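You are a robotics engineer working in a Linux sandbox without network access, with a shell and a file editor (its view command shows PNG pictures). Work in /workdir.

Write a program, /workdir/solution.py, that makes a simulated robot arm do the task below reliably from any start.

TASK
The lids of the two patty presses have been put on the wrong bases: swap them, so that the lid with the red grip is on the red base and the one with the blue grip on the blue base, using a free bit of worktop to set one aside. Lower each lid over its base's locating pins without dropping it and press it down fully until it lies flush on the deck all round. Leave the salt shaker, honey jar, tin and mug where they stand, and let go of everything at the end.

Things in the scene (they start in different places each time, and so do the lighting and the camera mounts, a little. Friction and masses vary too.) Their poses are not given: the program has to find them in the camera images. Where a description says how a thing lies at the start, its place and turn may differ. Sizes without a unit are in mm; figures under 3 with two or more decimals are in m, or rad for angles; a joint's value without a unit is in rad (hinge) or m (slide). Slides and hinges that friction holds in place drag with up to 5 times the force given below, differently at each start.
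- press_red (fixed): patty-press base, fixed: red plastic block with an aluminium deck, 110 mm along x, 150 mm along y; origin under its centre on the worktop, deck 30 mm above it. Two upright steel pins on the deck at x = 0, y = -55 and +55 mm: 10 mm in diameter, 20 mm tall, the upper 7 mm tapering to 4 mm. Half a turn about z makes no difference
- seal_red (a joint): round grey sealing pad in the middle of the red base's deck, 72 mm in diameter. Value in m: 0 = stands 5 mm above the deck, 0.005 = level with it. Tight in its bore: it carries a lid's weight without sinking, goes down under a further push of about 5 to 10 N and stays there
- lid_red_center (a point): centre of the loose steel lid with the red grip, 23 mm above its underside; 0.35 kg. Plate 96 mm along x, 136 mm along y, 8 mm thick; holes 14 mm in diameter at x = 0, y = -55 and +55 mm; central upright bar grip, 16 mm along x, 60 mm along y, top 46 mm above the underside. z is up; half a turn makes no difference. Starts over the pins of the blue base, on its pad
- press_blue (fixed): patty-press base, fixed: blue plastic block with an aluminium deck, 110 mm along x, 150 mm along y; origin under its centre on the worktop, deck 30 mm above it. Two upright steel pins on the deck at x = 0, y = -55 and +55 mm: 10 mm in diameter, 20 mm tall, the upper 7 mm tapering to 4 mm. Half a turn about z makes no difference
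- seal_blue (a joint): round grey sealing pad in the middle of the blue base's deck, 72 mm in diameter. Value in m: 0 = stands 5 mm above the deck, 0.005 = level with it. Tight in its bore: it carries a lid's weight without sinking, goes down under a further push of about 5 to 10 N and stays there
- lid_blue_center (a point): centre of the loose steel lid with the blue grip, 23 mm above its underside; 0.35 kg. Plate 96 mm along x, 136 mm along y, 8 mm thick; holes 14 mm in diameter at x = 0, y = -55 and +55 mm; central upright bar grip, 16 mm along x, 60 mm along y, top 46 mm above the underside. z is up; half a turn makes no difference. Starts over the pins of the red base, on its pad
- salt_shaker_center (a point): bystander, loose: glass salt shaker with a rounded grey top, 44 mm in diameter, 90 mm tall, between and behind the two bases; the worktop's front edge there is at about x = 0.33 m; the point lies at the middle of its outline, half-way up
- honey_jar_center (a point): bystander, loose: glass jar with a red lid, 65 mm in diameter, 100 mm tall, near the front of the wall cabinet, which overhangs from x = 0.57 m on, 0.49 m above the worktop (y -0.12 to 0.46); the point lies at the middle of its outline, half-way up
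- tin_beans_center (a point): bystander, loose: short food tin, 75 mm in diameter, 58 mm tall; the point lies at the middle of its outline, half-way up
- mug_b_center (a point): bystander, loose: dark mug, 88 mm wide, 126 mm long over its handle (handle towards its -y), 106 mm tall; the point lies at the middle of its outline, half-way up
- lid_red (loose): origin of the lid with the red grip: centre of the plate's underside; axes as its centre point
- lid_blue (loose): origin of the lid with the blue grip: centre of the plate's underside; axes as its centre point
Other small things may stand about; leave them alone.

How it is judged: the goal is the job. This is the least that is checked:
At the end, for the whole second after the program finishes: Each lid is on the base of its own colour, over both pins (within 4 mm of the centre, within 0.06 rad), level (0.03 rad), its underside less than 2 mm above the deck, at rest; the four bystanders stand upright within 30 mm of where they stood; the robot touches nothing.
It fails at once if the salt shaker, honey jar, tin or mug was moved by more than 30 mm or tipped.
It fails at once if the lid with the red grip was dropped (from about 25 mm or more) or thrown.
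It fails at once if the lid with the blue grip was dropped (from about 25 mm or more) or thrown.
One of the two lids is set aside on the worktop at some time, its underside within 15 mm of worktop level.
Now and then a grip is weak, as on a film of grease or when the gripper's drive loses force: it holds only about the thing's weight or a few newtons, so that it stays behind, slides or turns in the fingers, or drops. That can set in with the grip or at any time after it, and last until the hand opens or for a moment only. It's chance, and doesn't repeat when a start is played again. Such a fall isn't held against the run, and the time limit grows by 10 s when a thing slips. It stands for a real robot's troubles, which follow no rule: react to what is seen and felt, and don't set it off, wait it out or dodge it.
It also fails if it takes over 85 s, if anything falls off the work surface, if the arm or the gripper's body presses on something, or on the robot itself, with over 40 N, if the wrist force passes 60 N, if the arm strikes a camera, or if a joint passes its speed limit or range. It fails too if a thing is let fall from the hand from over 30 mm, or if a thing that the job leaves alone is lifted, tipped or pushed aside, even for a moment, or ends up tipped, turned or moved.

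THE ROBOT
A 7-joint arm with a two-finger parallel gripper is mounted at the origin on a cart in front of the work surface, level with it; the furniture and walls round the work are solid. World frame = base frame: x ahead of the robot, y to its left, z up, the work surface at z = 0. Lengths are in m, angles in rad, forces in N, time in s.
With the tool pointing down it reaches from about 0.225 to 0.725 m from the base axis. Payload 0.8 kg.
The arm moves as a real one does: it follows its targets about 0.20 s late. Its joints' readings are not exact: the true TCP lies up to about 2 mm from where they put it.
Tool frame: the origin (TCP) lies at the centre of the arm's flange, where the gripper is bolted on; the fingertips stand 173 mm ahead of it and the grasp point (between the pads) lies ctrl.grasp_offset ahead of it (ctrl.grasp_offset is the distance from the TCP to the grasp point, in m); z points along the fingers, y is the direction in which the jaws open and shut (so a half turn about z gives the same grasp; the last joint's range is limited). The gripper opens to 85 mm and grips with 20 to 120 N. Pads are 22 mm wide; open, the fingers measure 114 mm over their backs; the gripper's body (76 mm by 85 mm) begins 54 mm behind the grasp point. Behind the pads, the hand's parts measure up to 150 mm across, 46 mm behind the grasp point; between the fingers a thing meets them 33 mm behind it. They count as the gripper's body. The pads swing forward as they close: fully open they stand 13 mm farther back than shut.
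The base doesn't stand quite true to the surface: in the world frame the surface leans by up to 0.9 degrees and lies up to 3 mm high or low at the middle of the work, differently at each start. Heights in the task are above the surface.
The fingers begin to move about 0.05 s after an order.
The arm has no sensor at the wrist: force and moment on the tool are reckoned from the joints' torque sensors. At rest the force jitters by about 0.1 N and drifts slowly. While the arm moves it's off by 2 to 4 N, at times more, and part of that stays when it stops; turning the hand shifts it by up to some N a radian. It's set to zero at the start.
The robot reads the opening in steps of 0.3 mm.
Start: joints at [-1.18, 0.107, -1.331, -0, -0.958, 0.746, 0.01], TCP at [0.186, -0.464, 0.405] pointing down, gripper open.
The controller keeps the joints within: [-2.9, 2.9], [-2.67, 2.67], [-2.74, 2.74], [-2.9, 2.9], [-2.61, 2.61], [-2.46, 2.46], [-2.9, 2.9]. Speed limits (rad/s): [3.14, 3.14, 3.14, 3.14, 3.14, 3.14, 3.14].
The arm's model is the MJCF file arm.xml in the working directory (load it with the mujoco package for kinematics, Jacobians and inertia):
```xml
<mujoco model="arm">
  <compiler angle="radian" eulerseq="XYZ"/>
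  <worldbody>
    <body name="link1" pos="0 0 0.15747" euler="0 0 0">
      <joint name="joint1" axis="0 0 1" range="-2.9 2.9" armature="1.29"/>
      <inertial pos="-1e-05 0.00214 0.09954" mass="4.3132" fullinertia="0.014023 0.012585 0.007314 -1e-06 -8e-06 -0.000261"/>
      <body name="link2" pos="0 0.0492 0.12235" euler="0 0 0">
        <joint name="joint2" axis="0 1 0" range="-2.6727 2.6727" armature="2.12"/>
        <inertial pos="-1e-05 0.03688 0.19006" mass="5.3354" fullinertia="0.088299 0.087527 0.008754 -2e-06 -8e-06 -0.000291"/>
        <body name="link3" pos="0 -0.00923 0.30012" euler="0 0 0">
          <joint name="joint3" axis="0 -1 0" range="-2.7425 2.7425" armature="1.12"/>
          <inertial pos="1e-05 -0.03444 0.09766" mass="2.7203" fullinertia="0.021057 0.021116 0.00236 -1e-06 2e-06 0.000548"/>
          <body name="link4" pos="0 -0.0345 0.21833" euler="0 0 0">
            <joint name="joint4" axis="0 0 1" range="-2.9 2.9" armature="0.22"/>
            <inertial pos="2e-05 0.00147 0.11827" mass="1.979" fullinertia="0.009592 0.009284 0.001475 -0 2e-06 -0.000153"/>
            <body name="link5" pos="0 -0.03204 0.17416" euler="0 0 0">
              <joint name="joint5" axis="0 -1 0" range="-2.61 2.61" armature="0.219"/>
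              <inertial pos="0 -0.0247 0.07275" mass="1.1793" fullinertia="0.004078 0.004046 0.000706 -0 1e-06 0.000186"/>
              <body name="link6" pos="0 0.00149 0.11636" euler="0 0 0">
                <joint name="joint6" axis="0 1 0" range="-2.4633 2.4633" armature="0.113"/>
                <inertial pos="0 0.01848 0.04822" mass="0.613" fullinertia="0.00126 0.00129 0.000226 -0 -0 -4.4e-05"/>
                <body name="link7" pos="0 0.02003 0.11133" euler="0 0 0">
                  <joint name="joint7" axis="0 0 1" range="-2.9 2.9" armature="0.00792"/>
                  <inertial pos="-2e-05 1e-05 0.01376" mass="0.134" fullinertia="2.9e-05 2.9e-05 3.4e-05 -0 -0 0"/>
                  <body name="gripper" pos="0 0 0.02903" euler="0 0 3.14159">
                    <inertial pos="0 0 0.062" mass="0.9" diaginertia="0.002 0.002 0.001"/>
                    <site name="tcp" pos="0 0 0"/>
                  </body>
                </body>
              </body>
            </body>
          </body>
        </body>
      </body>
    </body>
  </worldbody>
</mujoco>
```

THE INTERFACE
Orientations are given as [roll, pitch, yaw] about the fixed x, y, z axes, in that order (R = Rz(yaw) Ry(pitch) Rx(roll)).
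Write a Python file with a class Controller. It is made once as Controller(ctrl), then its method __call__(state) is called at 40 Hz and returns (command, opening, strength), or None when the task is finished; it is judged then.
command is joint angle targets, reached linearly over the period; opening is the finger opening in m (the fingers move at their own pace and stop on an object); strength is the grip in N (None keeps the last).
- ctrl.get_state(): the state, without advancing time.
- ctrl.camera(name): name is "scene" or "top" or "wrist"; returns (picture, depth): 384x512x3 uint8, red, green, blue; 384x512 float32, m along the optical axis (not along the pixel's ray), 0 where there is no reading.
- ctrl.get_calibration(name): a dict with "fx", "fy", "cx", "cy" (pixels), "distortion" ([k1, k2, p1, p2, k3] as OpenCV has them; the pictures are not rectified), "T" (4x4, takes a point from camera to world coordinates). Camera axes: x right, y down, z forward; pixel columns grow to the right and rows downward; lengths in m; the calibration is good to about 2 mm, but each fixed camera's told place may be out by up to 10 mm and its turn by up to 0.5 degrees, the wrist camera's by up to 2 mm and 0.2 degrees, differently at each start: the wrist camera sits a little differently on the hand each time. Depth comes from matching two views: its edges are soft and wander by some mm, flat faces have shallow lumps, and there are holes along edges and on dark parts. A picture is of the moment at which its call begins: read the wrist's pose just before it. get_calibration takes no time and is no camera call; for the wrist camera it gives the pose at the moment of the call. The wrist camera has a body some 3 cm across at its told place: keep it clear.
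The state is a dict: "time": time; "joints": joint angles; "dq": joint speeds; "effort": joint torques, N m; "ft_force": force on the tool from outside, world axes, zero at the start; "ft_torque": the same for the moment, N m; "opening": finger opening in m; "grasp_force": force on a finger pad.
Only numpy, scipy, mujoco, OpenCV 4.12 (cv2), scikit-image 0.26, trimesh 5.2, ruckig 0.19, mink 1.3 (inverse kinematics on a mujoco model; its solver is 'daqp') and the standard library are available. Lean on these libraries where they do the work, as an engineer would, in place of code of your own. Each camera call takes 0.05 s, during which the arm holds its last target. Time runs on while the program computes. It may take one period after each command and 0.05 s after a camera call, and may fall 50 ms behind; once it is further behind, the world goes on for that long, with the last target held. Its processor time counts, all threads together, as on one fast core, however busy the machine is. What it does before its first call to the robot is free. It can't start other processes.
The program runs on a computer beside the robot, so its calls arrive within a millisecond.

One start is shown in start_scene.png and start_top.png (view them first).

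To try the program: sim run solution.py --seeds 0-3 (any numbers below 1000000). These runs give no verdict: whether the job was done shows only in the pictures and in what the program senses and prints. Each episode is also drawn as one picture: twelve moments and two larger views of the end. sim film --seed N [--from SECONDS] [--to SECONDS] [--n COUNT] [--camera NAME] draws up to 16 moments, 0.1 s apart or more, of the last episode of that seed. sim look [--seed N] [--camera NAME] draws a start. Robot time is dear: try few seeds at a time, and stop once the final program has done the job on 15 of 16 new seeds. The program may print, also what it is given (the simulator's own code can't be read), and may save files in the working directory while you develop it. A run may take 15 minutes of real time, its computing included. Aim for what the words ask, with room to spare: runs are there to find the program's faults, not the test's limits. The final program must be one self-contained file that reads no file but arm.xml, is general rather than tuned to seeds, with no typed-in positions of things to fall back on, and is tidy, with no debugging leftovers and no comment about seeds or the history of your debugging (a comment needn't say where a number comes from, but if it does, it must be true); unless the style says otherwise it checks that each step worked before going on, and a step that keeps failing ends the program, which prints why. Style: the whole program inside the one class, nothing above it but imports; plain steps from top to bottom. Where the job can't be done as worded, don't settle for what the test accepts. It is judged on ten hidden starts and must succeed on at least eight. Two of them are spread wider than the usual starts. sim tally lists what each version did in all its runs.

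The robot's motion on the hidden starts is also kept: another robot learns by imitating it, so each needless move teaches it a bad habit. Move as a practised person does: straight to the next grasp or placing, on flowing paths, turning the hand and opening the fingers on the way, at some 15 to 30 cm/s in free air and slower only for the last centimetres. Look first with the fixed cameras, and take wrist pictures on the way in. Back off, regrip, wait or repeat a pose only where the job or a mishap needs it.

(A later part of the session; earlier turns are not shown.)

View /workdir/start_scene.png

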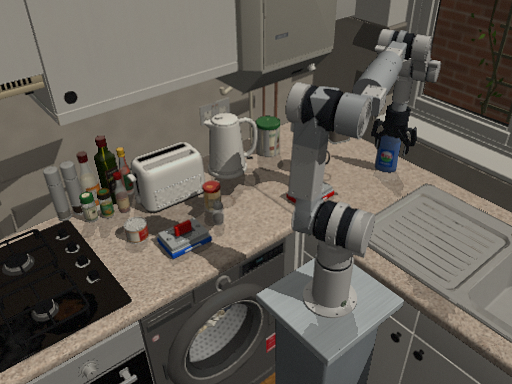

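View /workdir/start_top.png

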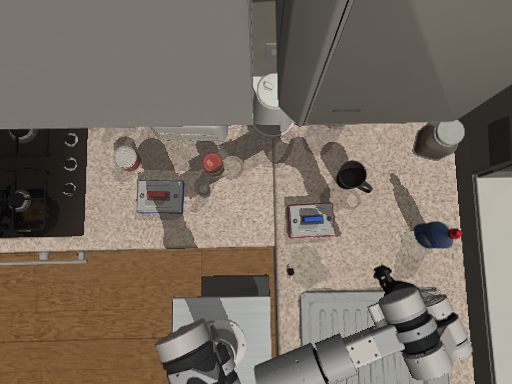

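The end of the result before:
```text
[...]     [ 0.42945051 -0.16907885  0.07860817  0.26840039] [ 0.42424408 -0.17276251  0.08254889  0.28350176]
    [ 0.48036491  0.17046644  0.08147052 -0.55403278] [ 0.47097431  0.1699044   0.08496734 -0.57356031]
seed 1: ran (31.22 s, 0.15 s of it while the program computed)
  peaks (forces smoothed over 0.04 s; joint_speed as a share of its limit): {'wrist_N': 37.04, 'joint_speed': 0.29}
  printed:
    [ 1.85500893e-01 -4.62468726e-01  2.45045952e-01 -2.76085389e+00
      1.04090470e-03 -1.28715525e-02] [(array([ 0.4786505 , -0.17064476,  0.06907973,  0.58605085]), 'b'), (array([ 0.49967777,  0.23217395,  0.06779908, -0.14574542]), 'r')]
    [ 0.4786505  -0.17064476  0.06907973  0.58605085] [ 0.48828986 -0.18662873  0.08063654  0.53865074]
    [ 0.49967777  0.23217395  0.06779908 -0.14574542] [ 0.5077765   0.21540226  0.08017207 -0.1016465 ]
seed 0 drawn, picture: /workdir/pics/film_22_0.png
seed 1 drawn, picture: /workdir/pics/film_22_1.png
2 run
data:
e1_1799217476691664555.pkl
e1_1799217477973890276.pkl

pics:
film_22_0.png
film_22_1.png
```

```bash
cd /workdir; python -c "import matplotlib; print(matplotlib.__version__)"; cat > dev/v1.py <<'E'
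import pickle,glob,cv2,numpy as np
np.set_printoptions(precision=4,suppress=True,linewidth=200)
fs=sorted(glob.glob('data/e1*'))
log,pics=pickle.load(open(fs[0],'rb'))
ims=[p[2] for p in pics[:8]]+[pics[9][2]]
cv2.imwrite('m.png',np.vstack([np.hstack(ims[i:i+3]) for i in range(0,9,3)])[...,::-1])
import sys; sys.path.insert(0,'dev'); from top import cloud
def dv(p):
    P=cloud(p[1],p[3]); b=cv2.applyColorMap(np.clip((P[...,2]+.01)/.13*255,0,255).astype('u1'),cv2.COLORMAP_TURBO);b[p[3]==0]=0;return b
ims=[dv(p) for p in pics[:8]+[pics[9]]]
cv2.imwrite('m2.png',np.vstack([np.hstack(ims[i:i+3]) for i in range(0,9,3)]))
for f in fs:
  log,pics=pickle.load(open(f,'rb'))
  print(np.mean([l['cpu'] for l in log]))
  for i,l in enumerate(log[:650]):
    if i%8==0 : print(l['tag'],round(l['time'],2),l['cmd'][:4],((l['pose']-l['cmd'])*1000).round(1),l['ft_force'].round(1),l['ft_torque'].round(2),round(l['opening'],4),round(l['grasp_force']))
E
python dev/v1.py
```

View /workdir/m.png

View /workdir/m2.png

```text
0.0005682975574762338
hover 0.0 [ 0.1855 -0.4625  0.245  -2.7608] [-0. -0.  0. -0.  0. -0.] [0. 0. 0.] [ 0.   -0.01  0.  ] 0.0853 0
hover 0.33 [ 0.192  -0.456   0.2438 -2.7563] [-6.5 -6.4  0.2 -4.7 -0.  -2.3] [0.4 0.8 0.2] [-0.03 -0.02  0.04] 0.0662 0
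hover 0.53 [ 0.2187 -0.4294  0.2388 -2.7376] [-26.2 -25.5   3.9 -19.8  -0.7  -4.6] [-1.  -0.8  0.7] [-0.11  0.04 -0.06] 0.05 0
hover 0.72 [ 0.2538 -0.3945  0.2322 -2.713 ] [-35.5 -35.5   6.9 -25.3  -0.7  -2.8] [-1.3 -0.7 -1.1] [ 0.05  0.05 -0.1 ] 0.05 0
hover 0.93 [ 0.2889 -0.3595  0.2256 -2.6884] [-36.7 -36.9   7.6 -25.2  -0.3  -2.5] [-0.5  1.8  0.5] [ 0.01 -0.01 -0.02] 0.05 0
hover 1.12 [ 0.324  -0.3246  0.219  -2.6638] [-36.9 -37.1   7.8 -25.   -0.3  -2.1] [ 1.9  0.6 -0.3] [ 0.03 -0.04  0.15] 0.05 0
hover 1.32 [ 0.3592 -0.2896  0.2124 -2.6392] [-37.  -37.1   7.8 -24.8  -0.3  -2. ] [0.3 0.4 1.4] [-0.1  -0.03  0.04] 0.05 0
hover 1.52 [ 0.3943 -0.2546  0.2058 -2.6146] [-36.8 -37.3   9.1 -24.8   1.    0.8] [1.1 0.3 0.7] [-0.03 -0.04  0.08] 0.05 0
hover 1.73 [ 0.4294 -0.2197  0.1992 -2.59  ] [-38.5 -36.2   6.8 -24.7  -0.9  -4.5] [0.5 0.5 0. ] [-0.01 -0.02  0.05] 0.05 0
hover 1.98 [ 0.4623 -0.1869  0.1931 -2.567 ] [-27.6 -25.4   4.8 -16.    0.5  -4.1] [1.7 2.3 0.8] [ 0.03 -0.12  0.1 ] 0.05 0
hover 2.17 [ 0.4777 -0.1716  0.1902 -2.5562] [-18.3 -15.3   2.8  -9.6   0.4  -4.5] [ 0.1  1.4 -1.5] [ 0.2   0.01 -0.02] 0.05 0
hover 2.38 [ 0.4787 -0.1706  0.19   -2.5555] [-4.  -2.   0.1 -0.5  0.2 -2.9] [ 0.8  2.3 -0.6] [ 0.13 -0.03  0.06] 0.05 0
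hover 2.58 [ 0.4787 -0.1706  0.19   -2.5555] [-0.9 -0.6  0.1 -0.7 -0.2 -0.5] [-0.2  2.4 -0.7] [0.13 0.02 0.03] 0.05 0
hover 2.77 [ 0.4787 -0.1706  0.19   -2.5555] [-0.4 -0.4  0.1 -0.8 -0.1 -0.1] [-0.5  2.5 -1. ] [0.15 0.03 0.02] 0.05 0
hover 3.02 [ 0.4787 -0.1706  0.1855 -2.5555] [-0.1 -0.1  4.5 -0.3  0.   0. ] [-0.5  2.4 -0.6] [0.13 0.03 0.01] 0.05 0
hover 3.23 [ 0.4787 -0.1706  0.1603 -2.5555] [ 2.3 -0.9 26.2 -0.   4.4  6. ] [1.  2.7 1.6] [ 0.03 -0.04  0.12] 0.05 0
hover 3.42 [ 0.4787 -0.1706  0.1411 -2.5555] [ 0.  -0.  20.  -0.  -0.5 -0.7] [0.8 3.  1.1] [-0.02 -0.05  0.12] 0.05 0
hover 3.62 [ 0.4787 -0.1706  0.14   -2.5555] [-0.7  0.3  3.1 -0.  -1.8 -2.5] [ 2.9  2.6 -0.5] [ 0.08 -0.07  0.29] 0.05 0
hover 3.83 [ 0.4787 -0.1706  0.14   -2.5555] [ 0.4 -0.2  1.  -0.   0.7  1. ] [ 1.8  3.4 -1.1] [ 0.17 -0.02  0.22] 0.05 0
hover 4.03 [ 0.4787 -0.1706  0.14   -2.5555] [ 0.2 -0.1  0.4 -0.   0.5  0.6] [ 1.3  3.1 -0.4] [ 0.13 -0.03  0.19] 0.05 0
hover 4.28 [ 0.4808 -0.1743  0.14   -2.5663] [-2.1  3.6  0.1 10.7  0.1  0.1] [ 1.5  3.4 -0.8] [ 0.14 -0.03  0.2 ] 0.05 0
hover 4.47 [ 0.4876 -0.1855  0.14   -2.5995] [-6.9 11.5 -1.6 32.1 -1.3 -1.7] [ 0.1  2.3 -1.4] [0.17 0.03 0.06] 0.05 0
hover 4.67 [ 0.4883 -0.1866  0.1396 -2.6029] [-1.2  2.5 -0.3  8.5  0.5  1. ] [0.2 2.3 0. ] [ 0.04 -0.01  0.06] 0.05 0
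hover 4.88 [ 0.4883 -0.1866  0.1245 -2.6029] [-0.3  0.4 14.5  1.2 -0.2 -0.2] [1.  2.6 1.2] [-0.01 -0.05  0.11] 0.05 0
hover 5.08 [ 0.4883 -0.1866  0.0948 -2.6029] [ 1.4 -0.4 30.8  0.4  2.3  2.9] [1.  1.2 1.8] [-0.07 -0.06  0.09] 0.05 0
hover 5.28 [ 0.4883 -0.1866  0.0714 -2.6029] [-0.1  0.1 24.6  0.1 -0.9 -1.1] [2.  2.5 1.3] [-0.04 -0.08  0.18] 0.05 0
hover 5.47 [ 0.4883 -0.1866  0.0686 -2.6029] [-1.1  0.4  5.  -0.  -2.4 -3.1] [0.7 0.8 1. ] [-0.12 -0.05  0.08] 0.05 0
hover 5.67 [ 0.4883 -0.1866  0.0686 -2.6029] [ 0.5 -0.2  1.3 -0.   0.7  0.9] [0.1 1.6 1.7] [-0.08 -0.03  0.01] 0.05 0
close 5.92 [ 0.4883 -0.1866  0.0686 -2.6029] [ 0.3 -0.1  0.4 -0.   0.5  0.7] [-0.1  1.3  1.7] [-0.1  -0.03  0.01] 0.05 0
close 6.12 [ 0.4883 -0.1866  0.0686 -2.6029] [ 0.1 -0.1  0.1 -0.   0.1  0.3] [0.  1.2 1.6] [-0.1  -0.03  0.01] 0.0254 0
close 6.33 [ 0.4883 -0.1866  0.0686 -2.6029] [-0.2 -0.3  0.4  0.9 -0.5  0.3] [-0.9  1.8  2. ] [-0.13  0.18  0.02] 0.0152 61
close 6.53 [ 0.4883 -0.1866  0.0686 -2.6029] [-0.2 -0.2  0.3  1.  -0.8  0.2] [-0.9  1.3  3.1] [-0.18  0.25  0.03] 0.0152 61
lift 6.78 [ 0.4883 -0.1866  0.0687 -2.6029] [-0.2 -0.2  0.2  0.9 -0.8  0.1] [-0.9  1.8  3.9] [-0.16  0.26  0.03] 0.0152 61
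lift 6.97 [ 0.4883 -0.1866  0.0795 -2.6029] [ -0.1  -0.2 -10.6   0.9  -0.7   0.3] [-1.   1.8  4.3] [-0.16  0.26  0.04] 0.0152 61
lift 7.17 [ 0.4883 -0.1866  0.0987 -2.6029] [ -3.2   1.1 -24.3  -0.9  -5.6  -7.5] [ 0.6  1.3 -5.7] [ 0.1  -0.1  -0.01] 0.0152 60
lift 7.38 [ 0.4883 -0.1866  0.1036 -2.6029] [ 0.4 -0.3 -7.2 -0.5  0.8  1.1] [ 1.2  0.3 -2.6] [-0.04 -0.06  0.09] 0.0152 60
lift 7.58 [ 0.4883 -0.1866  0.1036 -2.6029] [-0.5  0.1 -1.4 -0.5 -0.8 -0.9] [-0.   1.  -3.6] [0.02 0.03 0.02] 0.0155 44
lift 7.78 [ 0.4883 -0.1866  0.1036 -2.6029] [-0.4  0.2 -0.7 -0.5 -0.7 -1.2] [ 0.9  1.3 -3.6] [ 0.04 -0.02  0.1 ] 0.0149 64
down 8.03 [ 0.4883 -0.1866  0.1028 -2.6029] [-0.   0.1  0.7 -0.2 -0.  -0.3] [ 1.   1.  -3.6] [ 0.01 -0.03  0.12] 0.0149 64
down 8.22 [ 0.4883 -0.1866  0.0936 -2.6029] [-0.1  0.1  9.8 -0.1  0.  -0.2] [ 0.9  1.  -2.9] [ 0.01 -0.01  0.12] 0.0149 64
down 8.43 [ 0.4883 -0.1866  0.0836 -2.6029] [ 0.6 -0.2 12.  -0.1  1.3  1.4] [ 0.3  0.9 -2.4] [-0.06 -0.02  0.05] 0.0149 64
down 8.62 [ 0.4883 -0.1866  0.0741 -2.6029] [ 0.2 -0.1 10.4 -0.1  0.3  0.2] [ 0.5  1.9 -1.4] [-0.13 -0.07  0.06] 0.0149 64
down 8.82 [ 0.4883 -0.1866  0.0726 -2.6029] [-0.5  0.3  2.3  0.2 -0.9 -1.5] [ 0.2  1.8 -2.2] [-0.1  -0.03  0.05] 0.0149 64
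down 9.03 [ 0.4883 -0.1866  0.0726 -2.6029] [-0.4  0.1  0.8  0.7 -0.9 -1.1] [-0.6  2.1  0.2] [-0.04  0.24  0.08] 0.0149 65
press 9.22 [ 0.4883 -0.1866  0.0724 -2.6029] [-0.4  0.1  1.   0.4 -0.8 -0.8] [-1.1  2.2  2.1] [-0.01  0.44  0.09] 0.0149 65
press 9.43 [ 0.4883 -0.1866  0.0714 -2.6029] [-0.3  0.   1.9  0.1 -0.7 -0.7] [-2.1  2.6  4.9] [0.09 0.68 0.07] 0.0149 65
press 9.62 [ 0.4883 -0.1866  0.0704 -2.6029] [-0.3  0.   2.8 -0.1 -0.8 -0.7] [-2.6  2.9  9.7] [0.16 1.01 0.08] 0.0149 66
press 9.82 [ 0.4883 -0.1866  0.0694 -2.6029] [-0.2 -0.   3.3 -0.2 -0.8 -0.6] [-3.4  2.9 10.6] [0.17 1.1  0.04] 0.0149 66
press 10.03 [ 0.4883 -0.1866  0.0684 -2.6029] [-0.2 -0.   3.3 -0.1 -0.8 -0.6] [-3.6  2.7 10.2] [0.19 1.12 0.02] 0.0149 66
press 10.22 [ 0.4883 -0.1866  0.0674 -2.6029] [-0.2 -0.   3.3 -0.2 -0.8 -0.7] [-2.9  2.3 10.1] [0.2  1.11 0.07] 0.0149 66
press 10.43 [ 0.4883 -0.1866  0.0664 -2.6029] [-0.3 -0.   3.2 -0.2 -0.9 -0.8] [-2.7  2.5 10.6] [0.15 1.1  0.07] 0.0149 66
press 10.62 [ 0.4883 -0.1866  0.0654 -2.6029] [-0.3 -0.   3.3 -0.2 -0.9 -0.7] [-2.   2.5 10.7] [0.2  1.12 0.13] 0.0149 66
press 10.82 [ 0.4883 -0.1866  0.0644 -2.6029] [-0.2 -0.1  4.1 -0.3 -1.  -0.7] [-2.4  2.7 12.9] [0.25 1.31 0.13] 0.0149 66
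press 11.03 [ 0.4883 -0.1866  0.0634 -2.6029] [-0.1 -0.1  4.9 -0.5 -0.9 -0.7] [-2.1  3.2 15.4] [0.31 1.5  0.14] 0.0149 67
press 11.22 [ 0.4883 -0.1866  0.0624 -2.6029] [-0.1 -0.1  5.8 -0.5 -1.  -0.7] [-2.9  3.2 17.9] [0.34 1.7  0.12] 0.0149 67
press 11.43 [ 0.4883 -0.1866  0.0614 -2.6029] [-0.  -0.1  6.7 -0.5 -1.1 -0.8] [-3.1  3.9 20.7] [0.38 1.88 0.13] 0.0149 68
press 11.62 [ 0.4883 -0.1866  0.0604 -2.6029] [ 0.  -0.   7.7 -0.4 -1.2 -0.9] [-4.   4.1 23.5] [0.44 2.05 0.14] 0.0149 68
press 11.82 [ 0.4883 -0.1866  0.0594 -2.6029] [ 0.  -0.1  8.6 -0.3 -1.2 -0.9] [-4.8  4.3 26.3] [0.5  2.22 0.12] 0.0149 68
press 12.03 [ 0.4883 -0.1866  0.0584 -2.6029] [ 0.1 -0.1  9.6 -0.2 -1.3 -1.1] [-5.4  4.7 29.1] [0.55 2.4  0.14] 0.0149 69
press 12.22 [ 0.4883 -0.1866  0.0574 -2.6029] [ 0.1 -0.  10.6 -0.1 -1.4 -1.1] [-6.2  5.  32.3] [0.61 2.56 0.13] 0.0149 69
press 12.43 [ 0.4883 -0.1866  0.0566 -2.6029] [ 0.1 -0.  11.3 -0.1 -1.6 -1.3] [-7.1  5.5 35.4] [0.65 2.72 0.13] 0.0149 70
press 12.62 [ 0.4883 -0.1866  0.0566 -2.6029] [ 0.1 -0.  11.3 -0.1 -1.6 -1.2] [-7.7  5.9 37.2] [0.69 2.82 0.12] 0.0149 70
press 12.82 [ 0.4883 -0.1866  0.0566 -2.6029] [ 0.1 -0.  11.3 -0.1 -1.6 -1.3] [-7.9  6.  37.5] [0.7  2.84 0.13] 0.0149 70
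press 13.03 [ 0.4883 -0.1866  0.0566 -2.6029] [ 0.1 -0.  11.3 -0.2 -1.6 -1.3] [-7.9  5.9 37.5] [0.7  2.83 0.13] 0.0149 70
open 13.28 [ 0.4883 -0.1866  0.0566 -2.6029] [ 1.6 -0.7 -0.8 -1.2  3.9  4.1] [ 1.2  3.1 -0.6] [0.05 0.03 0.27] 0.032 0
open 13.47 [ 0.4883 -0.1866  0.0566 -2.6029] [ 1.2 -0.3 -0.9 -0.6  2.5  2.6] [3.  2.4 1. ] [-0.04 -0.14  0.27] 0.05 0
open 13.68 [ 0.4883 -0.1866  0.0575 -2.6029] [ 0.2  0.1 -1.7 -0.5  0.5  0.3] [2.6 1.9 0.7] [ 0.01 -0.08  0.25] 0.05 0
open 13.88 [ 0.4883 -0.1866  0.0768 -2.6029] [ -1.4   0.5 -20.7  -0.3  -2.5  -3.3] [ 3.   2.5 -1.3] [ 0.14 -0.08  0.27] 0.05 0
open 14.07 [ 0.4883 -0.1866  0.1226 -2.6029] [ -1.3   0.3 -46.1  -0.4  -2.6  -3.4] [ 1.   2.4 -1.3] [ 0.12 -0.02  0.09] 0.05 0
open 14.28 [ 0.4883 -0.1866  0.1687 -2.6029] [  0.7  -0.4 -47.5  -0.3   0.7   1. ] [-0.3  1.7 -0.9] [0.11 0.03 0.01] 0.05 0
open 14.47 [ 0.4883 -0.1866  0.189  -2.6029] [  1.6  -0.8 -22.8  -0.3   3.4   4.4] [ 0.8  1.3 -1. ] [0.16 0.   0.09] 0.05 0
open 14.68 [ 0.4883 -0.1866  0.19   -2.6029] [ 0.6 -0.3 -3.6 -0.2  1.7  2.1] [ 1.9  2.4 -0.9] [ 0.16 -0.02  0.2 ] 0.05 0
open 14.88 [ 0.4883 -0.1866  0.19   -2.6029] [-0.4  0.1 -1.3 -0.2 -0.9 -1.3] [ 2.1  2.3 -1.1] [ 0.15 -0.03  0.2 ] 0.05 0
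hover 15.12 [ 0.4884 -0.1822  0.19   -2.6102] [-0.4 -4.5 -0.6  7.1 -0.7 -0.9] [ 1.3  1.7 -0.5] [ 0.09 -0.03  0.14] 0.05 0
hover 15.32 [ 0.4893 -0.1512  0.19   -2.6609] [  0.  -30.2   1.5  45.2   1.5   2.5] [ 1.4 -0.3 -0.9] [ 0.07 -0.    0.1 ] 0.05 0
hover 15.53 [ 0.4906 -0.102   0.19   -2.7413] [ -1.5 -49.3   1.1  77.9  -1.1  -0.7] [ 0.8 -0.2 -0.7] [ 0.03 -0.02  0.07] 0.05 0
hover 15.72 [ 0.492 -0.052  0.19  -2.823] [ -1.2 -52.6   1.7  86.7  -0.5  -0.4] [-0.4  0.1  0. ] [ 0.01  0.   -0.04] 0.05 0
hover 15.93 [ 0.4933 -0.002   0.19   -2.9046] [ -1.2 -53.    1.8  88.3  -0.3  -0.2] [-0.7  0.9  0.1] [ 0.01  0.01 -0.05] 0.05 0
hover 16.12 [ 0.4947  0.048   0.19   -2.9863] [ -1.2 -53.1   1.8  88.5  -0.2  -0.1] [ 0.9 -1.4 -0. ] [-0.02 -0.03  0.07] 0.05 0
hover 16.32 [ 0.496  0.098  0.19  -3.068] [ -2.3 -53.4   1.2  88.6  -1.   -0.1] [-0.2 -0.4 -0.5] [ 0.04  0.01 -0.02] 0.05 0
hover 16.52 [ 0.4974  0.1479  0.19   -3.1497] [ -1.5 -53.4   1.4  88.6   1.5  -0.3] [-1.   0.   0.2] [-0.02  0.03 -0.09] 0.05 0
hover 16.73 [ 0.4987  0.1971  0.19   -3.23  ] [  -1.2  -52.6    1.2 6370.5    1.9   -0.7] [-2.4 -1.3  0.6] [-0.07  0.08 -0.15] 0.05 0
0.0005576896761313188
hover 0.0 [ 0.1856 -0.4624  0.2451 -2.7607] [-0. -0.  0.  0.  0. -0.] [0. 0. 0.] [-0. -0. -0.] 0.0853 0
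hover 0.33 [ 0.1915 -0.4554  0.2438 -2.7634] [-5.9 -6.9  0.3  2.3  0.  -2.4] [-0.5 -1.6  0.1] [-0.28  0.07 -0.08] 0.0662 0
hover 0.53 [ 0.2155 -0.4265  0.2383 -2.7745] [-23.6 -27.7   4.2   8.1  -0.7  -4.8] [-1.5 -1.7 -0.7] [-0.27  0.23 -0.05] 0.05 0
hover 0.73 [ 0.2471 -0.3885  0.2312 -2.7891] [-32.2 -38.7   7.5  13.9  -1.   -2.9] [-0.1  0.2 -1.6] [0.04 0.08 0.01] 0.05 0
hover 0.93 [ 0.2787 -0.3504  0.2241 -2.8037] [-33.  -40.2   8.4  16.1  -0.4  -2.5] [-0.7 -1.2 -1. ] [-0.21  0.16 -0.05] 0.05 0
hover 1.13 [ 0.3104 -0.3123  0.2169 -2.8183] [-33.2 -40.4   8.6  16.5  -0.3  -2. ] [-0.6 -0.1 -1.3] [-0.04  0.2   0.  ] 0.05 0
hover 1.33 [ 0.342  -0.2743  0.2098 -2.8329] [-33.3 -40.5   8.7  16.6  -0.1  -1.6] [-1.2 -0.7  0.3] [-0.12  0.21 -0.03] 0.05 0
hover 1.53 [ 0.3736 -0.2362  0.2026 -2.8474] [-33.3 -40.5   8.7  16.7   0.3  -1.7] [-1.7 -0.8  0.1] [-0.14  0.29 -0.03] 0.05 0
hover 1.73 [ 0.405  -0.1985  0.1955 -2.8619] [-32.6 -40.2   9.8  16.6   2.9   0.1] [ 0.2 -0.6 -1.2] [-0.08  0.04 -0.02] 0.05 0
hover 1.98 [ 0.4259 -0.1734  0.1908 -2.8716] [-21.9 -23.9   4.9  11.1  -0.3  -3.6] [ 0.8 -0.1 -1.2] [ 0.05 -0.07  0.02] 0.05 0
hover 2.18 [ 0.4295 -0.1691  0.19   -2.8732] [-7.1 -5.2  1.2  6.2  0.2 -4.3] [ 0.2  0.8 -1.6] [ 0.06  0.08 -0.  ] 0.05 0
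hover 2.38 [ 0.4295 -0.1691  0.19   -2.8732] [-1.3 -0.5  0.3  1.1 -0.1 -0.9] [-1.4  0.2 -1.9] [ 0.03  0.36 -0.  ] 0.05 0
hover 2.58 [ 0.4295 -0.1691  0.19   -2.8732] [-0.4 -0.3  0.1 -0.7 -0.1 -0.2] [-1.   0.  -1.6] [ 0.02  0.29 -0.  ] 0.05 0
hover 2.83 [ 0.4295 -0.1691  0.1892 -2.8732] [-0.1 -0.1  0.8 -0.4 -0.  -0.1] [-1.  -0.2 -1.5] [-0.02  0.29 -0.01] 0.05 0
hover 3.03 [ 0.4295 -0.1691  0.1711 -2.8732] [ 1.3 -0.6 18.5 -0.1  3.3  2.5] [-0.2  0.4 -1.5] [0.1  0.16 0.03] 0.05 0
hover 3.23 [ 0.4295 -0.1691  0.1453 -2.8732] [ 0.7 -0.3 26.3 -0.   1.2  1. ] [ 1.  -0.5  0.7] [-0.05 -0.21 -0.02] 0.05 0
hover 3.43 [ 0.4295 -0.1691  0.14   -2.8732] [-0.7  0.2  7.4 -0.  -2.7 -1.9] [-0.8 -0.1 -0.8] [-0.01  0.15  0.01] 0.05 0
hover 3.63 [ 0.4295 -0.1691  0.14   -2.8732] [ 0.2 -0.1  1.3  0.   0.2  0.3] [-1.2  0.6 -0.1] [0.12 0.21 0.04] 0.05 0
hover 3.83 [ 0.4295 -0.1691  0.14   -2.8732] [ 0.2 -0.1  0.5  0.1  0.6  0.6] [-1.2  0.5  0. ] [0.12 0.19 0.03] 0.05 0
hover 4.08 [ 0.4288 -0.1696  0.14   -2.8712] [ 0.7  0.4  0.1 -2.   0.2  0.3] [-1.2  0.9  0.1] [0.18 0.21 0.05] 0.05 0
hover 4.28 [ 0.4243 -0.1727  0.14   -2.8583] [ 4.1  3.5 -0.8 -9.8 -1.1 -0.9] [ 0.4  0.9 -0.6] [0.16 0.   0.03] 0.05 0
hover 4.48 [ 0.4242 -0.1728  0.1372 -2.8581] [ 0.7  0.8  2.3 -2.1 -0.9 -0.4] [ 0.1  1.  -1.6] [0.17 0.07 0.05] 0.05 0
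hover 4.68 [ 0.4242 -0.1728  0.1136 -2.8581] [ 0.8 -0.2 23.1 -0.2  2.3  2.1] [-1.   0.5  0.2] [0.1  0.18 0.03] 0.05 0
hover 4.88 [ 0.4242 -0.1728  0.0841 -2.8581] [ 0.2 -0.1 30.3  0.1  0.5  0.6] [-0.   0.3  0.1] [ 0.05 -0.01  0.01] 0.05 0
hover 5.08 [ 0.4242 -0.1728  0.0707 -2.8581] [-0.5  0.1 15.3 -0.  -1.7 -1.2] [ 0.4 -0.1  0.5] [ 0.   -0.09  0.  ] 0.05 0
hover 5.28 [ 0.4242 -0.1728  0.0705 -2.8581] [-0.4  0.1  2.1 -0.1 -1.3 -0.9] [-0.5 -0.7  0.8] [-0.11  0.06 -0.03] 0.05 0
hover 5.48 [ 0.4242 -0.1728  0.0705 -2.8581] [ 0.4 -0.2  0.8  0.   0.8  0.8] [-0.4 -0.2  0.7] [-0.03  0.06 -0.01] 0.05 0
close 5.73 [ 0.4242 -0.1728  0.0705 -2.8581] [ 0.2 -0.1  0.3  0.   0.4  0.5] [-0.2 -0.6  0.8] [-0.08  0.03 -0.03] 0.0442 0
close 5.93 [ 0.4242 -0.1728  0.0705 -2.8581] [ 0.6 -0.1  0.4  0.   1.3  0.8] [ 0.5  0.3 -2.5] [ 0.05  0.04 -0.03] 0.0152 62
close 6.13 [ 0.4242 -0.1728  0.0705 -2.8581] [ 0.4 -0.3  0.3  0.2  1.   1. ] [ 0.4 -0.3  0.2] [-0.04  0.03  0.  ] 0.0152 61
close 6.33 [ 0.4242 -0.1728  0.0705 -2.8581] [ 0.4 -0.2  0.3  0.2  1.   0.9] [ 0.7 -0.2  0.1] [-0.01 -0.    0.01] 0.0152 61
lift 6.58 [ 0.4242 -0.1728  0.0722 -2.8581] [ 0.4 -0.2 -1.4  0.2  0.8  0.9] [ 0.6 -0.1  1.5] [-0.01  0.01  0.01] 0.0152 61
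lift 6.78 [ 0.4242 -0.1728  0.0889 -2.8581] [ -0.6   0.2 -18.1   0.   -1.2  -0.7] [ 1.4 -1.  -3.1] [-0.19 -0.23 -0.02] 0.0152 61
lift 6.98 [ 0.4242 -0.1728  0.1045 -2.8581] [ -3.3   1.4 -18.4   0.8  -7.9  -6.2] [-1.4  0.9 -5.3] [0.12 0.29 0.03] 0.0152 61
lift 7.18 [ 0.4242 -0.1728  0.1055 -2.8581] [ 0.2 -0.2 -3.2  0.3  0.8  0.8] [ 0.4  1.2 -4.2] [0.2  0.01 0.05] 0.0152 61
lift 7.38 [ 0.4242 -0.1728  0.1055 -2.8581] [-1.2  0.2 -1.2  0.1 -2.6 -1.8] [ 1.  -0.1 -5.7] [ 0.02 -0.06  0.01] 0.0152 61
lift 7.58 [ 0.4242 -0.1728  0.1055 -2.8581] [-0.4 -0.1 -0.4 -0.1 -0.9 -0.5] [ 1.6  0.3 -5.8] [ 0.05 -0.15  0.03] 0.0152 61
down 7.83 [ 0.4242 -0.1728  0.1018 -2.8581] [-0.3  0.   3.6 -0.1 -0.6 -0.4] [ 1.7  0.9 -5.7] [ 0.16 -0.21  0.04] 0.0152 61
down 8.03 [ 0.4242 -0.1728  0.0918 -2.8581] [ 1.5 -0.8 12.4 -0.2  3.6  3. ] [ 1.7  0.9 -4. ] [ 0.19 -0.24  0.06] 0.0152 61
down 8.23 [ 0.4242 -0.1728  0.0818 -2.8581] [-0.5  0.  10.9 -0.2 -1.1 -0.7] [ 0.1 -0.2 -2.8] [-0.04 -0.04 -0.01] 0.0152 61
down 8.43 [ 0.4242 -0.1728  0.0746 -2.8581] [ 0.2 -0.3  8.  -0.2  0.3  0.4] [-0.4 -0.5 -2.3] [-0.06  0.01 -0.02] 0.0152 61
down 8.63 [ 0.4242 -0.1728  0.0745 -2.8581] [-0.5  0.2  1.   0.1 -1.3 -0.9] [ 0.1 -0.  -3.7] [-0.01 -0.04 -0.  ] 0.0152 61
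down 8.83 [ 0.4242 -0.1728  0.0745 -2.8581] [ 0.3 -0.1  0.5  0.1  0.5  0.5] [ 0.1  0.3 -3.2] [ 0.06 -0.03  0.01] 0.0152 61
press 9.03 [ 0.4242 -0.1728  0.074  -2.8581] [ 0.1 -0.   0.7  0.1  0.1  0.2] [ 0.2  0.1 -3.1] [ 0.   -0.02  0.  ] 0.0152 61
press 9.23 [ 0.4242 -0.1728  0.073  -2.8581] [ 0.1 -0.1  1.1  0.1  0.1  0.2] [-0.1  0.  -3. ] [ 0.01 -0.02  0.01] 0.0152 61
press 9.43 [ 0.4242 -0.1728  0.072  -2.8581] [ 0.1  0.   1.1  0.   0.1 -0. ] [ 0.1 -0.1 -3. ] [ 0.01 -0.02  0.01] 0.0152 61
press 9.63 [ 0.4242 -0.1728  0.071  -2.8581] [ 0.1  0.1  1.1 -0.1  0.2 -0.2] [ 0.2 -0.1 -3.1] [-0.04 -0.03 -0.02] 0.0152 61
press 9.83 [ 0.4242 -0.1728  0.07   -2.8581] [ 0.1  0.1  1.1 -0.1  0.2 -0.2] [ 0.4 -0.9 -2.7] [-0.13 -0.11 -0.04] 0.0152 61
press 10.03 [ 0.4242 -0.1728  0.069  -2.8581] [ 0.2 -0.   1.9 -0.2  0.3  0.1] [-0.5 -0.7  1.4] [-0.13  0.12 -0.05] 0.0152 61
press 10.23 [ 0.4242 -0.1728  0.068  -2.8581] [ 0.5 -0.1  2.8 -0.   0.8  0.5] [-1.5 -0.4  7.2] [-0.05  0.38 -0.04] 0.0152 62
press 10.43 [ 0.4242 -0.1728  0.067  -2.8581] [ 0.8 -0.3  3.5 -0.   1.3  1. ] [-1.8 -0.4  9. ] [ 0.01  0.48 -0.06] 0.0152 62
press 10.63 [ 0.4242 -0.1728  0.066  -2.8581] [ 0.8 -0.2  3.5  0.   1.3  0.9] [-1.8  0.   9.5] [ 0.05  0.46 -0.04] 0.0152 62
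press 10.83 [ 0.4242 -0.1728  0.065  -2.8581] [ 0.8 -0.2  3.5  0.1  1.3  0.9] [-1.9  0.3  9.9] [ 0.09  0.45 -0.03] 0.0152 62
press 11.03 [ 0.4242 -0.1728  0.064  -2.8581] [ 0.7 -0.2  3.5  0.   1.2  0.9] [-1.8  0.5  9.3] [ 0.14  0.46 -0.01] 0.0152 62
press 11.23 [ 0.4242 -0.1728  0.063  -2.8581] [ 0.8 -0.2  3.5  0.1  1.3  0.9] [-2.1  0.5  8.7] [ 0.09  0.58 -0.03] 0.0152 62
press 11.43 [ 0.4242 -0.1728  0.062  -2.8581] [ 1.  -0.3  3.9 -0.2  1.5  1.1] [-2.9  1.2 10.6] [ 0.16  0.75 -0.04] 0.0152 63
press 11.63 [ 0.4242 -0.1728  0.061  -2.8581] [ 1.2 -0.4  4.9 -0.1  1.9  1.5] [-3.6  1.1 13.7] [ 0.23  0.92 -0.02] 0.0152 63
press 11.83 [ 0.4242 -0.1728  0.06   -2.8581] [ 1.6 -0.6  5.9  0.1  2.4  2. ] [-3.8  1.4 16.3] [ 0.28  1.06 -0.01] 0.0152 64
press 12.03 [ 0.4242 -0.1728  0.059  -2.8581] [ 1.9 -0.8  6.9  0.1  2.9  2.5] [-3.9  1.4 19.2] [ 0.32  1.19 -0.01] 0.0152 64
press 12.23 [ 0.4242 -0.1728  0.0585 -2.8581] [ 2.  -0.8  7.3  0.1  2.9  2.5] [-4.9  2.1 22.6] [ 0.42  1.33 -0.01] 0.0152 65
press 12.43 [ 0.4242 -0.1728  0.0585 -2.8581] [ 2.1 -0.9  7.3 -0.1  3.   2.6] [-5.3  2.3 23.6] [ 0.45  1.4  -0.  ] 0.0152 65
press 12.63 [ 0.4242 -0.1728  0.0585 -2.8581] [ 2.1 -0.9  7.3 -0.1  3.   2.6] [-5.3  2.3 23.9] [ 0.46  1.4  -0.  ] 0.0152 65
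open 12.88 [ 0.4242 -0.1728  0.0585 -2.8581] [ 2.1 -0.9  7.3 -0.2  3.1  2.6] [-5.1  2.3 23.8] [ 0.46  1.4  -0.01] 0.0152 65
open 13.08 [ 0.4242 -0.1728  0.0585 -2.8581] [ 1.8 -0.6  0.  -0.   4.2  3.1] [ 2.7 -0.   0.7] [ 0.06 -0.35  0.03] 0.0433 0
open 13.28 [ 0.4242 -0.1728  0.0585 -2.8581] [ 0.8 -0.3 -0.1 -0.1  2.   1.4] [ 0.9 -1.2 -0.2] [-0.16 -0.11 -0.05] 0.05 0
open 13.48 [ 0.4242 -0.1728  0.063  -2.8581] [ 0.1  0.  -4.8 -0.1  0.3  0.1] [-0.4 -0.  -0.2] [-0.01  0.09 -0.  ] 0.05 0
open 13.68 [ 0.4242 -0.1728  0.094  -2.8581] [ -3.4   1.5 -32.6  -0.2  -7.7  -6.4] [-0.  -0.8 -2.6] [-0.17  0.06 -0.06] 0.05 0
open 13.88 [ 0.4242 -0.1728  0.1431 -2.8581] [ -0.4   0.3 -49.5  -0.1  -1.7  -1.6] [-0.1  2.3 -1.4] [0.41 0.08 0.11] 0.05 0
open 14.08 [ 0.4242 -0.1728  0.1809 -2.8581] [  1.2  -0.4 -39.9  -0.1   2.2   1.5] [-0.   0.4 -1.3] [0.08 0.11 0.03] 0.05 0
open 14.28 [ 0.4242 -0.1728  0.19   -2.8581] [  1.6  -0.5 -11.9  -0.    4.7   3.5] [-0.2 -0.  -0.9] [0.02 0.13 0.  ] 0.05 0
open 14.48 [ 0.4242 -0.1728  0.19   -2.8581] [-0.1  0.1 -2.1 -0.   0.  -0.2] [ 0.6 -0.9 -1.5] [-0.16 -0.02 -0.04] 0.05 0
hover 14.73 [ 0.4243 -0.1724  0.19   -2.8589] [-0.3 -0.1 -0.8  0.8 -0.9 -1.1] [ 0.5 -0.8 -2.1] [-0.14  0.06 -0.04] 0.05 0
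hover 14.93 [ 0.4268 -0.1569  0.19   -2.8968] [ -2.5 -15.   -0.1  34.5  -0.3  -0.1] [ 0.5 -1.3 -2.4] [-0.17  0.02 -0.04] 0.05 0
hover 15.13 [ 0.4339 -0.1139  0.19   -3.0018] [ -5.5 -42.4   1.6  97.6   3.1   2.3] [-1.4 -2.2 -0.3] [-0.32  0.28 -0.09] 0.05 0
hover 15.33 [ 0.4419 -0.0645  0.19   -3.1222] [ -6.6 -51.8   1.8 123.6   3.7   1.4] [ 1.  -1.2 -0.7] [-0.18 -0.11 -0.04] 0.05 0
hover 15.53 [ 0.45   -0.0152  0.19   -3.2426] [ -6.5 -52.9   1.9 128.6   4.2   0.5] [ 2.1 -2.8 -1.5] [-0.44 -0.27 -0.11] 0.05 0
hover 15.73 [ 0.4581  0.0342  0.19   -3.3631] [  -8.   -52.8    1.1 6412.6    2.    -0.3] [ 4.1 -2.7 -0.6] [-0.45 -0.67 -0.05] 0.05 0
hover 15.93 [ 0.4661  0.0835  0.19   -3.4835] [  -8.2  -52.9    1.2 6412.8    1.6   -0.7] [ 4.  -1.  -1.3] [-0.14 -0.57  0.03] 0.05 0
hover 16.13 [ 0.4741  0.1324  0.19   -3.6027] [  -8.1  -52.5    1.  6411.7    0.9   -0.8] [ 3.5 -3.7 -0.7] [-0.6  -0.57 -0.04] 0.05 0
hover 16.38 [ 0.4795  0.165   0.19   -3.6822] [  -5.2  -33.1    0.5 6364.     0.5   -0.3] [ 4.7 -5.3 -1.3] [-0.79 -0.72 -0.02] 0.05 0
hover 16.58 [ 0.4804  0.1705  0.19   -3.6956] [  -1.7   -9.3    0.  6311.2   -0.    -0.9] [ 6.  -4.4 -1. ] [-0.77 -0.97  0.03] 0.05 0
hover 16.78 [ 0.4804  0.1705  0.19   -3.6956] [  -0.5   -1.2    0.  6287.9   -0.2   -0.2] [ 4.9 -4.8 -2. ] [-0.73 -0.76  0.01] 0.05 0
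Traceback (most recent call last):
  File "<string>", line 1, in <module>
    import matplotlib; print(matplotlib.__version__)
    ^^^^^^^^^^^^^^^^^
ModuleNotFoundError: No module named 'matplotlib'
```

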